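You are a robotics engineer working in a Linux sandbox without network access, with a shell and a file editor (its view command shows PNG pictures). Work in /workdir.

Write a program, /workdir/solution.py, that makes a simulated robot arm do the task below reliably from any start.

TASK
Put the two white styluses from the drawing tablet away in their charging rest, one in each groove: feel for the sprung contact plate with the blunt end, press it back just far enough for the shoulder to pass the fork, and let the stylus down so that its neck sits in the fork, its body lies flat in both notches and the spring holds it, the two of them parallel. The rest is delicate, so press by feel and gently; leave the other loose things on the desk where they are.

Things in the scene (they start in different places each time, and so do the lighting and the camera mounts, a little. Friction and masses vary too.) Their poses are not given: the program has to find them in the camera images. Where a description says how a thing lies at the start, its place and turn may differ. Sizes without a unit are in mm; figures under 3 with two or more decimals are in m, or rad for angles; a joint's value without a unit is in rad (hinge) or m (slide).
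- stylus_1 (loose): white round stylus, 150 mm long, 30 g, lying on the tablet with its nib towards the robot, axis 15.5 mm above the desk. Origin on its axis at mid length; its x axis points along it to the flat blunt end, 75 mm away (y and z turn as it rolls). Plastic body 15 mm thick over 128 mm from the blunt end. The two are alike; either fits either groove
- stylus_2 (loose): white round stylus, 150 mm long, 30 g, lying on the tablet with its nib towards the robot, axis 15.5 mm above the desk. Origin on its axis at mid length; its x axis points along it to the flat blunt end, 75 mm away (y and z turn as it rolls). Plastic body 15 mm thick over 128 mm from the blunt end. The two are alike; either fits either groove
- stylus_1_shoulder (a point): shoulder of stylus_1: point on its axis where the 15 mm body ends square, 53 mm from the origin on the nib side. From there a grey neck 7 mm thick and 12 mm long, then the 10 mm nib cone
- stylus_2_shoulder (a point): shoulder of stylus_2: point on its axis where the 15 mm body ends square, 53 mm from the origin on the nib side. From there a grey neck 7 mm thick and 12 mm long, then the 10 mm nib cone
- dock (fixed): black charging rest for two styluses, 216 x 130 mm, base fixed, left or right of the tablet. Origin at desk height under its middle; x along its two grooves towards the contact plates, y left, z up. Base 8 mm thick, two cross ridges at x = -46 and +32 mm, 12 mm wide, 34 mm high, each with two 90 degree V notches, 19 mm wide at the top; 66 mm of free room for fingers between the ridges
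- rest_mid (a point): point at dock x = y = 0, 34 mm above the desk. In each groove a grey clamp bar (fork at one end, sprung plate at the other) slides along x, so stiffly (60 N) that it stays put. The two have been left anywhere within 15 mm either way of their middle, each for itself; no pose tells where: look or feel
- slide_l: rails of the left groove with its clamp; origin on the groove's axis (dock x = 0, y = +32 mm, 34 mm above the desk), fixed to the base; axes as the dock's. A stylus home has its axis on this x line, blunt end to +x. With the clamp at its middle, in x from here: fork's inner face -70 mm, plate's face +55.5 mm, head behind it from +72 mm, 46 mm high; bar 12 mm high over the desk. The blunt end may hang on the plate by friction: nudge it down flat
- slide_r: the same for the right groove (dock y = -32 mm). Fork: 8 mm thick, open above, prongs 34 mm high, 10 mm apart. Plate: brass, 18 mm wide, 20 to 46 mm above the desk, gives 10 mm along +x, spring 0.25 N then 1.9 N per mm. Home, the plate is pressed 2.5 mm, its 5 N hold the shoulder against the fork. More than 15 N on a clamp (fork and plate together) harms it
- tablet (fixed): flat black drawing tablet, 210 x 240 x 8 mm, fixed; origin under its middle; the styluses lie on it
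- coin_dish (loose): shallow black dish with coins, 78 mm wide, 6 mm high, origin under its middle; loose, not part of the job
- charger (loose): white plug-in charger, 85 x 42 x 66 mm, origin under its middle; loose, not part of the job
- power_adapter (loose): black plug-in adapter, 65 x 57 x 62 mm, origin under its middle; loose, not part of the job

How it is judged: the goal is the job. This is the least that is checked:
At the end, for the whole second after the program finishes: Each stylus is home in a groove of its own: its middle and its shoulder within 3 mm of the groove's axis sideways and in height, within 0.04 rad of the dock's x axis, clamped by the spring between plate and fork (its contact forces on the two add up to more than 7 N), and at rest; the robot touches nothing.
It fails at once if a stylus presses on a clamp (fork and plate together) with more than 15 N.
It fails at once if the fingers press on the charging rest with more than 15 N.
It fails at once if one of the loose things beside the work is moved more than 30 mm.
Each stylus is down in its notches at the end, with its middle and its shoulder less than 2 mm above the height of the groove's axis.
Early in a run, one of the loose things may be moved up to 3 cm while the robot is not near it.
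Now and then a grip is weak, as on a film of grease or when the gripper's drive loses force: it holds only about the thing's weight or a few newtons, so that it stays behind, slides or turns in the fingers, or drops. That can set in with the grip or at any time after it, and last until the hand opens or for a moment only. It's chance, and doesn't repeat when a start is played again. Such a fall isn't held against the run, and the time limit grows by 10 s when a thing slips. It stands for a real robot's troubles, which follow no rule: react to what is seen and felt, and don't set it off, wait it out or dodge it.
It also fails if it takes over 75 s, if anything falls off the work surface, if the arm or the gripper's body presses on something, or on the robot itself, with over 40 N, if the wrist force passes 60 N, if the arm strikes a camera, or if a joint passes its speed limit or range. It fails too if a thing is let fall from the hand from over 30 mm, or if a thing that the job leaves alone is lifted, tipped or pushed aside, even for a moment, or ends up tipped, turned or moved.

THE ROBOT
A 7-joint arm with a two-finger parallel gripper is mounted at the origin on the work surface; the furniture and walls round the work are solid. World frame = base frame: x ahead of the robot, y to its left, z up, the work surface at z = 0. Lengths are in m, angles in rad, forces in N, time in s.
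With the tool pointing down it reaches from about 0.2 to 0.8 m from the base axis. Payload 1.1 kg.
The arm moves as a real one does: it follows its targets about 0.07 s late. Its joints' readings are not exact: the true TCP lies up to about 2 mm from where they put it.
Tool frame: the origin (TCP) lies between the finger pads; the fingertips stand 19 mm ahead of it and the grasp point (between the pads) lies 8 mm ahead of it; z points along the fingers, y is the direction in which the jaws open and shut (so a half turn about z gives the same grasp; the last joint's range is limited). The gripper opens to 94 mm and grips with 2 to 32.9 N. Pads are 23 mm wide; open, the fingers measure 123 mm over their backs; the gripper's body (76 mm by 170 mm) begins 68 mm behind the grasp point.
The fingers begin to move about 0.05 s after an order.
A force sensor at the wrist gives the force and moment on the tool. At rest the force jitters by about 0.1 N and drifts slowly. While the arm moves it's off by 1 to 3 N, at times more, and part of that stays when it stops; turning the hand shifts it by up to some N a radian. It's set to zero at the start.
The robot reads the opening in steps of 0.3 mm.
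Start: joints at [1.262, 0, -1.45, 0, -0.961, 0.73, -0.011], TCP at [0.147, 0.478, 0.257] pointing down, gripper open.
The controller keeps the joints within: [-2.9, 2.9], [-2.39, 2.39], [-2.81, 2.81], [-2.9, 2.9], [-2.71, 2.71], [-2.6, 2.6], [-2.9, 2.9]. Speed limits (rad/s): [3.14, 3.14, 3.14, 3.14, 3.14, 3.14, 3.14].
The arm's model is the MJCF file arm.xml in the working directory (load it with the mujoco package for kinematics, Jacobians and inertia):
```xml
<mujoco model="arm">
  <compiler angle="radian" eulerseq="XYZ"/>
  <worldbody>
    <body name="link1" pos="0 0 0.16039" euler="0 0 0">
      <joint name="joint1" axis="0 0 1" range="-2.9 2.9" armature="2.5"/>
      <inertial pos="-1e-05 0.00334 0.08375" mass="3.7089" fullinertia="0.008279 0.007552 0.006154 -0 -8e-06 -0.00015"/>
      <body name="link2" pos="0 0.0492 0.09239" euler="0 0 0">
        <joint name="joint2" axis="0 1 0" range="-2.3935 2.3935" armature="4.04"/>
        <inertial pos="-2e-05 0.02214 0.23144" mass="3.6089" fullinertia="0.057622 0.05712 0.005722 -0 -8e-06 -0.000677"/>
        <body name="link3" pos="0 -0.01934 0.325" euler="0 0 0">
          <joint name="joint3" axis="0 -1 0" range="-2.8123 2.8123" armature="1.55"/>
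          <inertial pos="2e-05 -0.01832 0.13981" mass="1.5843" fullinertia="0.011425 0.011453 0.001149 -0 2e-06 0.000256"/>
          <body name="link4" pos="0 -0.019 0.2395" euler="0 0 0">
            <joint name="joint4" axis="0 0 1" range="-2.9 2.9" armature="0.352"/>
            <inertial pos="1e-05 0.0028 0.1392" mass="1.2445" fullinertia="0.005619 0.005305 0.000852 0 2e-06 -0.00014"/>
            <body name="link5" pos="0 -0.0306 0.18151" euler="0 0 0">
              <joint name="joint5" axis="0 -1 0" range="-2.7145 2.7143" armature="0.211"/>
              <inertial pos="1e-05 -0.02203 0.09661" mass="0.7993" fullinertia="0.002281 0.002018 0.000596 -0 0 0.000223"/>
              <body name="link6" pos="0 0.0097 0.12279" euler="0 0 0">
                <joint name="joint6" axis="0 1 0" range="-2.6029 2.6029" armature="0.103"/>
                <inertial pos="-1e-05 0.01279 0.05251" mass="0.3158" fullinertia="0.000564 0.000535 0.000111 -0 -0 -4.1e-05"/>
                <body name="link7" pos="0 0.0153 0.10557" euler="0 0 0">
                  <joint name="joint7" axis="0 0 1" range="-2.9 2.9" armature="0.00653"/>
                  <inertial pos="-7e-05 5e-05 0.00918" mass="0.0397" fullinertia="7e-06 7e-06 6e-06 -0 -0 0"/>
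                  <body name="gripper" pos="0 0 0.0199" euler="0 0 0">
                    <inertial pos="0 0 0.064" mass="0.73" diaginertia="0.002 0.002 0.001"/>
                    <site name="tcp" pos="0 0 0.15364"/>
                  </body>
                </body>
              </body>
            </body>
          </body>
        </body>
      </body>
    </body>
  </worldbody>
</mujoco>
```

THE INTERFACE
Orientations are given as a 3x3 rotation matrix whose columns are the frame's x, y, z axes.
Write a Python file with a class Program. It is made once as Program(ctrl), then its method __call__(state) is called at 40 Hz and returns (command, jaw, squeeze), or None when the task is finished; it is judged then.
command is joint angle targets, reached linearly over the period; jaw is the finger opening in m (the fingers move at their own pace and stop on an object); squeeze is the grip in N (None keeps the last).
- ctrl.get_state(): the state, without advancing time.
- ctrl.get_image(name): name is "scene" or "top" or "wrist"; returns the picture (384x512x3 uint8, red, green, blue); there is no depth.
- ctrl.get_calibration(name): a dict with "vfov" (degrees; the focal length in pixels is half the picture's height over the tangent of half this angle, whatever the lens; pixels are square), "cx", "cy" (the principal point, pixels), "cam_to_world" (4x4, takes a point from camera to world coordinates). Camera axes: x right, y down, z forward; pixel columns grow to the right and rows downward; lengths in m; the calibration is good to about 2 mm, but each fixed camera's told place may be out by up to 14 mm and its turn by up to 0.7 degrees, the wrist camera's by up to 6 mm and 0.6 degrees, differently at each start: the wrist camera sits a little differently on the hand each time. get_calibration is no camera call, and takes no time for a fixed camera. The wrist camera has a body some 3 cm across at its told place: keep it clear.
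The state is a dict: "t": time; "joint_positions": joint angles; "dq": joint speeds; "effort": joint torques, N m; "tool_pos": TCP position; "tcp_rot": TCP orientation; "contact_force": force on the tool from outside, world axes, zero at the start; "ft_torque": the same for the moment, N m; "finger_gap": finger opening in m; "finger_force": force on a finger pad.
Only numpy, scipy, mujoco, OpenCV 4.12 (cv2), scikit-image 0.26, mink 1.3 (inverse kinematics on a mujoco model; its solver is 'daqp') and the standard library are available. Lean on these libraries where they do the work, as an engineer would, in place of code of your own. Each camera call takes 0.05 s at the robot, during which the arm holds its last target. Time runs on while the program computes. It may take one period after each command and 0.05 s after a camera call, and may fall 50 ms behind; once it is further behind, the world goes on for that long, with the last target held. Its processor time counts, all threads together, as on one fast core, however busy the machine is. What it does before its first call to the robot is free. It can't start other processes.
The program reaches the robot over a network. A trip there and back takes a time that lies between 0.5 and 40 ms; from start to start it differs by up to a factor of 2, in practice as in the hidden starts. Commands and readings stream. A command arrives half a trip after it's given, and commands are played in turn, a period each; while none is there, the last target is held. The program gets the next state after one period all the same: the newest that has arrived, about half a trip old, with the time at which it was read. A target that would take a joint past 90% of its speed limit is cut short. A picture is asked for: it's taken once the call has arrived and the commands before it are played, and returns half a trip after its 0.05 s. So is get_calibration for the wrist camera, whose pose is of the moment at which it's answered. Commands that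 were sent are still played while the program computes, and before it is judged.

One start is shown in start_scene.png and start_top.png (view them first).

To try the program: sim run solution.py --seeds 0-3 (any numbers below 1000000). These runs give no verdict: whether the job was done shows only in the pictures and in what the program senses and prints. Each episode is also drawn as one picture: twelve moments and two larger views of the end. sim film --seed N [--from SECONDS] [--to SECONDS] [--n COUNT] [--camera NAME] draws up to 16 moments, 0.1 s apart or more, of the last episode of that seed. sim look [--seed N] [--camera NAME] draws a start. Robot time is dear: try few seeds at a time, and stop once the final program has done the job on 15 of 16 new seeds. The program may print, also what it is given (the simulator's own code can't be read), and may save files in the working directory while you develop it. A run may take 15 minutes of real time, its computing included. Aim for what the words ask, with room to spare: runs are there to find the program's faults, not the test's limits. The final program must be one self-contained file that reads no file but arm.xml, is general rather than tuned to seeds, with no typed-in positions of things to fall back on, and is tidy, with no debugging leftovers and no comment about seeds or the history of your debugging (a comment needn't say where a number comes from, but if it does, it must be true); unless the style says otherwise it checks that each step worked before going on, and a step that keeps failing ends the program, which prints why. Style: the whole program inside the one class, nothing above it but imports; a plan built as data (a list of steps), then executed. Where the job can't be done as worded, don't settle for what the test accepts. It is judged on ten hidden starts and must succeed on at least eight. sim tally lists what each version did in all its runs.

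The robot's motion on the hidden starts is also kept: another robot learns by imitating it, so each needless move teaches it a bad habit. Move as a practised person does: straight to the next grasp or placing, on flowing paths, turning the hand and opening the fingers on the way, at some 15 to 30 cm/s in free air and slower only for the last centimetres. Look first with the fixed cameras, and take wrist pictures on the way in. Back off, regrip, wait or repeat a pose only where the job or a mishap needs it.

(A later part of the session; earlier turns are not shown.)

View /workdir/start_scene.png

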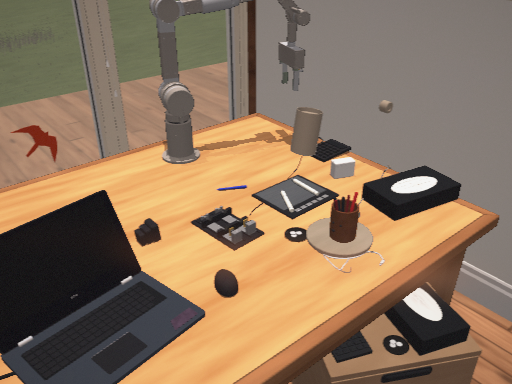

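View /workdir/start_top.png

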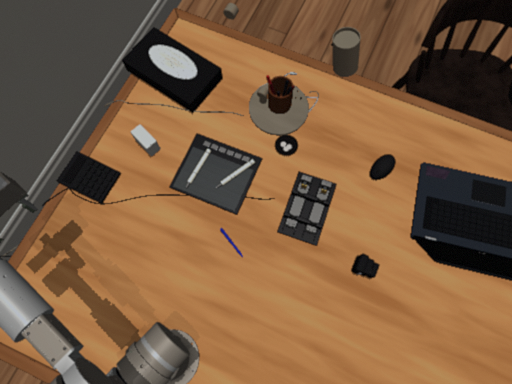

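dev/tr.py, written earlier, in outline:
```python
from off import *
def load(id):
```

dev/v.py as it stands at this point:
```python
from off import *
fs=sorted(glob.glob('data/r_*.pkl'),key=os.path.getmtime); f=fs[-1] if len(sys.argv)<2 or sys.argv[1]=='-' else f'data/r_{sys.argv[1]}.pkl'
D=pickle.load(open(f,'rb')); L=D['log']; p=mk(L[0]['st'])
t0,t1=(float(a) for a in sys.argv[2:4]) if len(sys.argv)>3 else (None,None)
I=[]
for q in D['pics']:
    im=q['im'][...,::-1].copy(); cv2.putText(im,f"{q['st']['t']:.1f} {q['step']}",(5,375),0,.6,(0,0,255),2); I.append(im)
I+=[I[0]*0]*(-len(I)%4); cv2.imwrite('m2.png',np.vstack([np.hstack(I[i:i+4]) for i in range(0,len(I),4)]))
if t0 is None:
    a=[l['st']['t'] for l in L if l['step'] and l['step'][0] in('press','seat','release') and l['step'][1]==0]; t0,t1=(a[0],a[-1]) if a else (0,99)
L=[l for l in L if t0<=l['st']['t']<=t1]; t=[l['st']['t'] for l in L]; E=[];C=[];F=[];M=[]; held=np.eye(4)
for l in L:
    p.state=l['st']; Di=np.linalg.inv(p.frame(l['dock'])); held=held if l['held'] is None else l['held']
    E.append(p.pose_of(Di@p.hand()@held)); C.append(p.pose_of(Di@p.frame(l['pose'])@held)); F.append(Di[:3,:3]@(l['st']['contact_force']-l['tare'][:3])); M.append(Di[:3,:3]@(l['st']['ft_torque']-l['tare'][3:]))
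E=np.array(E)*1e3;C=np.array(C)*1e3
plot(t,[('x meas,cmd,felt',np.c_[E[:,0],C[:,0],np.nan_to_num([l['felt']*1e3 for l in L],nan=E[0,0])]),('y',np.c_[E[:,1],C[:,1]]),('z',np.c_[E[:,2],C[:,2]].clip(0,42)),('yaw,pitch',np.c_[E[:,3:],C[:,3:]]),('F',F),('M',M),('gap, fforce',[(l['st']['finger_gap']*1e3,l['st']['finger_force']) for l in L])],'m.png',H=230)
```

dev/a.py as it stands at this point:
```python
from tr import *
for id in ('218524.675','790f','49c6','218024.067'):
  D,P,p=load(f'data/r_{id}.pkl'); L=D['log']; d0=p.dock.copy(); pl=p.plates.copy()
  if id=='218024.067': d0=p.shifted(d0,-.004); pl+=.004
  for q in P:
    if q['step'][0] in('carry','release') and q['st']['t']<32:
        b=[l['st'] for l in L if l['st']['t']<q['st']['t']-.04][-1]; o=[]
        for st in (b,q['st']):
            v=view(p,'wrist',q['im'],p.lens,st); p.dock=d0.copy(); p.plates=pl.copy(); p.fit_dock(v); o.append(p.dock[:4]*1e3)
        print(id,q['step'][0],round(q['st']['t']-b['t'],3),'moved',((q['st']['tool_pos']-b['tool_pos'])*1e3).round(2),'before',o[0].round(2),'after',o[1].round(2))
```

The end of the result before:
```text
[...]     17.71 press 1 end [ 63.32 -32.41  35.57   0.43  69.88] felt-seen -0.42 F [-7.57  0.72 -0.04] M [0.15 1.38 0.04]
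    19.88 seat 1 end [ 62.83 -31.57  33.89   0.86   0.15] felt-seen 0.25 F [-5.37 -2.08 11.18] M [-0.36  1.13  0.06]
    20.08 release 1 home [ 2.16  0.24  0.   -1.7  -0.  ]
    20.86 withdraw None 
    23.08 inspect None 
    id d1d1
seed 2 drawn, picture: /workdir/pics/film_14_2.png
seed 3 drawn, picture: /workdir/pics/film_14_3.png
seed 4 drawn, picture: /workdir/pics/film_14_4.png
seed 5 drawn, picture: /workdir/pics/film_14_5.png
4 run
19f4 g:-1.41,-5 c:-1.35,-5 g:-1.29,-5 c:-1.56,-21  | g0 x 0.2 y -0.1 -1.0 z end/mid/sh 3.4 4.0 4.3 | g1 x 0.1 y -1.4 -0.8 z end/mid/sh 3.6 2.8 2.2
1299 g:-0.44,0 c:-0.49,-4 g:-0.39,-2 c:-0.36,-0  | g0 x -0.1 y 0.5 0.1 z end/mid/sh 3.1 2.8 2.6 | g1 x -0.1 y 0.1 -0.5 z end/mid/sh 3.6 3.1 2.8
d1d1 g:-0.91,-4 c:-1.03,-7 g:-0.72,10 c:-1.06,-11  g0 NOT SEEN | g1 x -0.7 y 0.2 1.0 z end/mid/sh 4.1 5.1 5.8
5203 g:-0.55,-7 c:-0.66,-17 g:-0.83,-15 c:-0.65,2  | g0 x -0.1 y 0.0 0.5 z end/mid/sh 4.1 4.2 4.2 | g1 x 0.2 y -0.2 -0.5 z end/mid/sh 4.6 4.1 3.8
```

```bash
cd /workdir/dev; cat > ba2.py <<'E'
from tr import *
from scipy.optimize import least_squares
from scipy.spatial.transform import Rotation as Rot
ids=sys.argv[1:]; RUN=[]
for id in ids:
    D,P,p=load(f'data/r_{id}.pkl'); L=D['log']; p.state=P[1]['st']; told=np.linalg.inv(p.hand())@p.lens['cam_to_world']; m=p.mount; p.mount=told; holes=p.find_holes(view(p,'wrist',P[1]['im'],p.lens,P[1]['st'])); p.mount=m
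    ev={(e[0],e[1]):e[3] for e in D['ev']}; O=[]; sty=[ev['sight',j]['styluses'][j] for j in (0,1)]
    for q in P[2:]:
        st=q['st'] if id!='49c6' else [l['st'] for l in L if l['st']['t']<q['st']['t']-.04][-1]
        v=view(p,'wrist',q['im'],p.lens,st); n,j=q['step']
        for b,(pose,slab) in enumerate(((p.dock,p.BASE),(p.tablet,p.TABLET))):
            e=p.find_edges(v,pose,slab,3)
            if len(e[0])>10:
                k=(abs(p.edge_misses(v,pose,e))<2.5); 
                if b==0: k&=(abs(e[0][:,0]-.032)>.012)&(abs(e[0][:,0]+.046)>.012)
                O.append(('edge',v,b,[a[k] for a in e]))
        if n in('carry','release','inspect'):
            for g in (0,1):
                u=p.find_lamp(v,p.dock,g); 
                if u is not None and u[1]>12 and np.linalg.norm(p.project(v,p.place(p.frame(p.dock),np.array([p.plates[g]+.0268,p.GROOVE_Y[g],.05])))-u)<4: O.append(('lamp',v,g,u))
        def line(F,tag,k):
            l=p.trace_body(v,F)
            if l is None: return
            u=p.project(v,p.place(l,np.array([[-.01,0,0],[-.1,0,0]]))); vis=min(1,(p.clear_rows-u[0,1])/(u[1,1]-u[0,1]))
            if vis>.2 and 20<u[0,0]<490: O.append((tag,v,k,p.project(v,p.place(l,np.array([-.01-.045*vis,0,0])))))
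        if n=='inspect':
            for g in (0,1): line(p.frame(p.dock)@p.frame([p.plates[g]+.0025,p.GROOVE_Y[g],.036,0,0]),'home',g)
        if n in('survey','sight') or (n,j)==('grasp',0):
            for k in ((0,1) if n=='survey' else (1,)): line(p.frame(p.shifted(sty[k],.064)),'lying',k)
        if n in('grasp','carry'): line(v.hand@ev['grasp',j]['held'],'held',0)
    RUN.append((p,told,holes,O,sty))
G=['dz','din','tz','tin','lampz','homez','lyz']; NG=len(G)+12; NR=18
def res(x,show=False):
    g=dict(zip(G,x)); H=RUN[0][0].BRACKET_HOLES+x[len(G):NG].reshape(4,3); r=[x[len(G):NG]/.02]
    for i,(p,told,holes,O,sty) in enumerate(RUN):
        y=x[NG+i*NR:NG+(i+1)*NR]; M=told.copy(); M[:3,:3]=Rot.from_rotvec(y[3:6]).as_matrix()@M[:3,:3]; M[:3,3]+=y[:3]
        pose=[p.dock*[1,1,0,1,1]+np.r_[y[6:10],0],p.tablet*[1,1,0,1,1]+np.r_[y[10:14],0]]
        r+=[(p.project(O[0][1],H,M)-holes).ravel()/.3,y[:3]/.02,y[3:6]/.005,[y[8]/.001,y[12]/.001,(y[8]-y[12])/.0006],y[14:]/.01]
        if show: print(ids[i],'mount',y[:6]*1e3,'z',y[[8,12]]*1e3,'holes',r[-5].round(1))
        for tag,v,k,d in O:
            C=v.hand@M
            if tag=='edge':
                pts=d[0].copy(); sl=(p.BASE,p.TABLET)[k]; c=pts-[sl[0],0,0]; a=abs(abs(c[:,0])-sl[1])<1e-6; ins=g[('din','tin')[k]]
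                pts[a,0]-=np.sign(c[a,0])*ins; pts[~a,1]-=np.sign(c[~a,1])*ins; pts[:,2]+=(pts[:,2]>0)*g[('dz','tz')[k]]
                r.append(np.arcsinh(p.edge_misses(v,pose[k],(pts,d[1],d[2]),C)/.3)*.4)
            elif tag=='lamp': r.append((p.project(v,p.place(p.frame(pose[0]),np.array([p.plates[k]+.0268+y[14+k],p.GROOVE_Y[k],.05+g['lampz']])),C)-d)/.25)
            else:
                F={'home':lambda:p.frame(pose[0])@p.frame([0,p.GROOVE_Y[k],.034+g['homez'],0,0]),'lying':lambda:p.frame(np.r_[sty[k][:2],y[12]+.0155+g['lyz'],sty[k][3:]])@p.frame([0,y[16+k],0,0,0]),'held':lambda:v.hand@p.frame([0,0,-.0135,0,0])}[tag]()
                a,b=p.project(v,p.place(F,np.array([[0,0,0],[.03,0,0]])),C); t=(b-a)/np.linalg.norm(b-a); e=t[0]*(d-a)[1]-t[1]*(d-a)[0]; r.append([np.arcsinh(e/.4)])
                if show and tag=='held': print(f'   held {e:.2f}',end='')
        if show: print()
    return np.concatenate(r)
x=np.zeros(NG+NR*len(RUN))
for i,(p,told,*_) in enumerate(RUN): x[NG+i*NR:NG+i*NR+3]=p.mount[:3,3]-told[:3,3]
x0=x.copy()
S=least_squares(lambda x:np.r_[res(x),x[5]/.0005,x[6]/.0005] if os.environ.get('DAT') else np.r_[res(x),x[2]/.0002],x,x_scale=1e-3,max_nfev=12); x=S.x; res(x,True)
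print({k:round(v*1e3,2) for k,v in zip(G,x)},S.cost); print((RUN[0][0].BRACKET_HOLES+x[len(G):NG].reshape(4,3)).round(5).tolist())
E
export OMP_NUM_THREADS=1; (python ba2.py 49c6 19f4 1299 5203 d1d1 > o1 &  DAT=1 python ba2.py 49c6 19f4 1299 5203 d1d1 > o2; wait); cat o1 o2; python v.py 19f4 15 19.2
```

View /workdir/m.png

```text
49c6 mount [  2.1175  -4.766    2.2514  -2.8938  -0.0734 -10.9134] z [0.5338 0.2045] holes [ 0.   0.2  0.3 -0.2 -0.4  0.4  0.  -0.5]
   held 0.13   held -0.18   held 0.33   held -1.59
19f4 mount [ 4.3485 -0.1195  3.2631  2.5505  2.6549 -3.3397] z [ 0.0789 -0.0922] holes [-0.1 -0.2  0.1  0.4  0.   0.  -0.1 -0.2]
   held 0.30   held 0.23   held 0.10   held -0.42
1299 mount [-0.8534  0.1408  0.1726 -5.5106 -0.8347 -7.3213] z [ 0.1022 -0.2364] holes [ 0.2  0.1 -0.3 -0.   0.3 -0.6  0.1  0.7]
   held 0.15   held -0.56   held -0.01   held -0.03
5203 mount [ -1.7729  -0.6668   7.4009  -3.6766  -0.5622 -13.0132] z [ 0.1795 -0.572 ] holes [ 0.   0.1  0.1 -0.3  0.2 -0.   0.1  0.2]
   held 0.13   held 0.39
d1d1 mount [-4.362   1.0565  5.157  -0.0842  2.2162 -2.4082] z [ 0.2009 -0.2276] holes [-0.1 -0.2 -0.2  0.  -0.1  0.3 -0.  -0.3]
   held 0.10   held 0.06
{'dz': np.float64(-1.38), 'din': np.float64(0.33), 'tz': np.float64(-0.33), 'tin': np.float64(0.59), 'lampz': np.float64(-2.52), 'homez': np.float64(2.24), 'lyz': np.float64(2.46)} 227.5788428167774
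[[0.04906, 0.0081, 0.08338], [0.04889, -0.00823, 0.08327], [0.03425, 0.0082, 0.09017], [0.03433, -0.00816, 0.09044]]
49c6 mount [  2.7243  -4.6133  -0.3508  -2.7279   0.1595 -10.735 ] z [0.4303 0.3651] holes [ 0.   0.2  0.3 -0.2 -0.4  0.3  0.  -0.5]
   held 0.21   held -0.10   held 0.41   held -1.51
19f4 mount [ 4.9469 -0.008   0.6423  2.8435  3.1003 -3.1081] z [-0.055   0.1437] holes [-0.1 -0.2  0.1  0.4 -0.1 -0.  -0.2 -0.1]
   held 0.28   held 0.21   held 0.08   held -0.44
1299 mount [-0.2207  0.2699 -2.4248 -5.6708 -0.3719 -7.2713] z [-0.0048  0.047 ] holes [ 0.1  0.1 -0.2 -0.1  0.3 -0.6  0.1  0.7]
   held 0.20   held -0.51   held 0.04   held 0.02
5203 mount [ -1.0909  -0.5585   4.7539  -3.3583   0.3636 -12.8332] z [ 0.0137 -0.4785] holes [ 0.   0.1  0.1 -0.2  0.2 -0.1 -0.   0.2]
   held 0.11   held 0.37
d1d1 mount [-3.7056  1.1762  2.5342 -0.2739  2.5109 -2.515 ] z [ 0.0637 -0.0452] holes [-0.1 -0.2 -0.2 -0.  -0.   0.4  0.  -0.3]
   held 0.13   held 0.09
{'dz': np.float64(-4.03), 'din': np.float64(0.25), 'tz': np.float64(-3.95), 'tin': np.float64(0.24), 'lampz': np.float64(-5.02), 'homez': np.float64(-0.15), 'lyz': np.float64(-0.29)} 207.83290903326025
[[0.04984, 0.00809, 0.0812], [0.04967, -0.00811, 0.08107], [0.03514, 0.0082, 0.08792], [0.0352, -0.00804, 0.08817]]
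```

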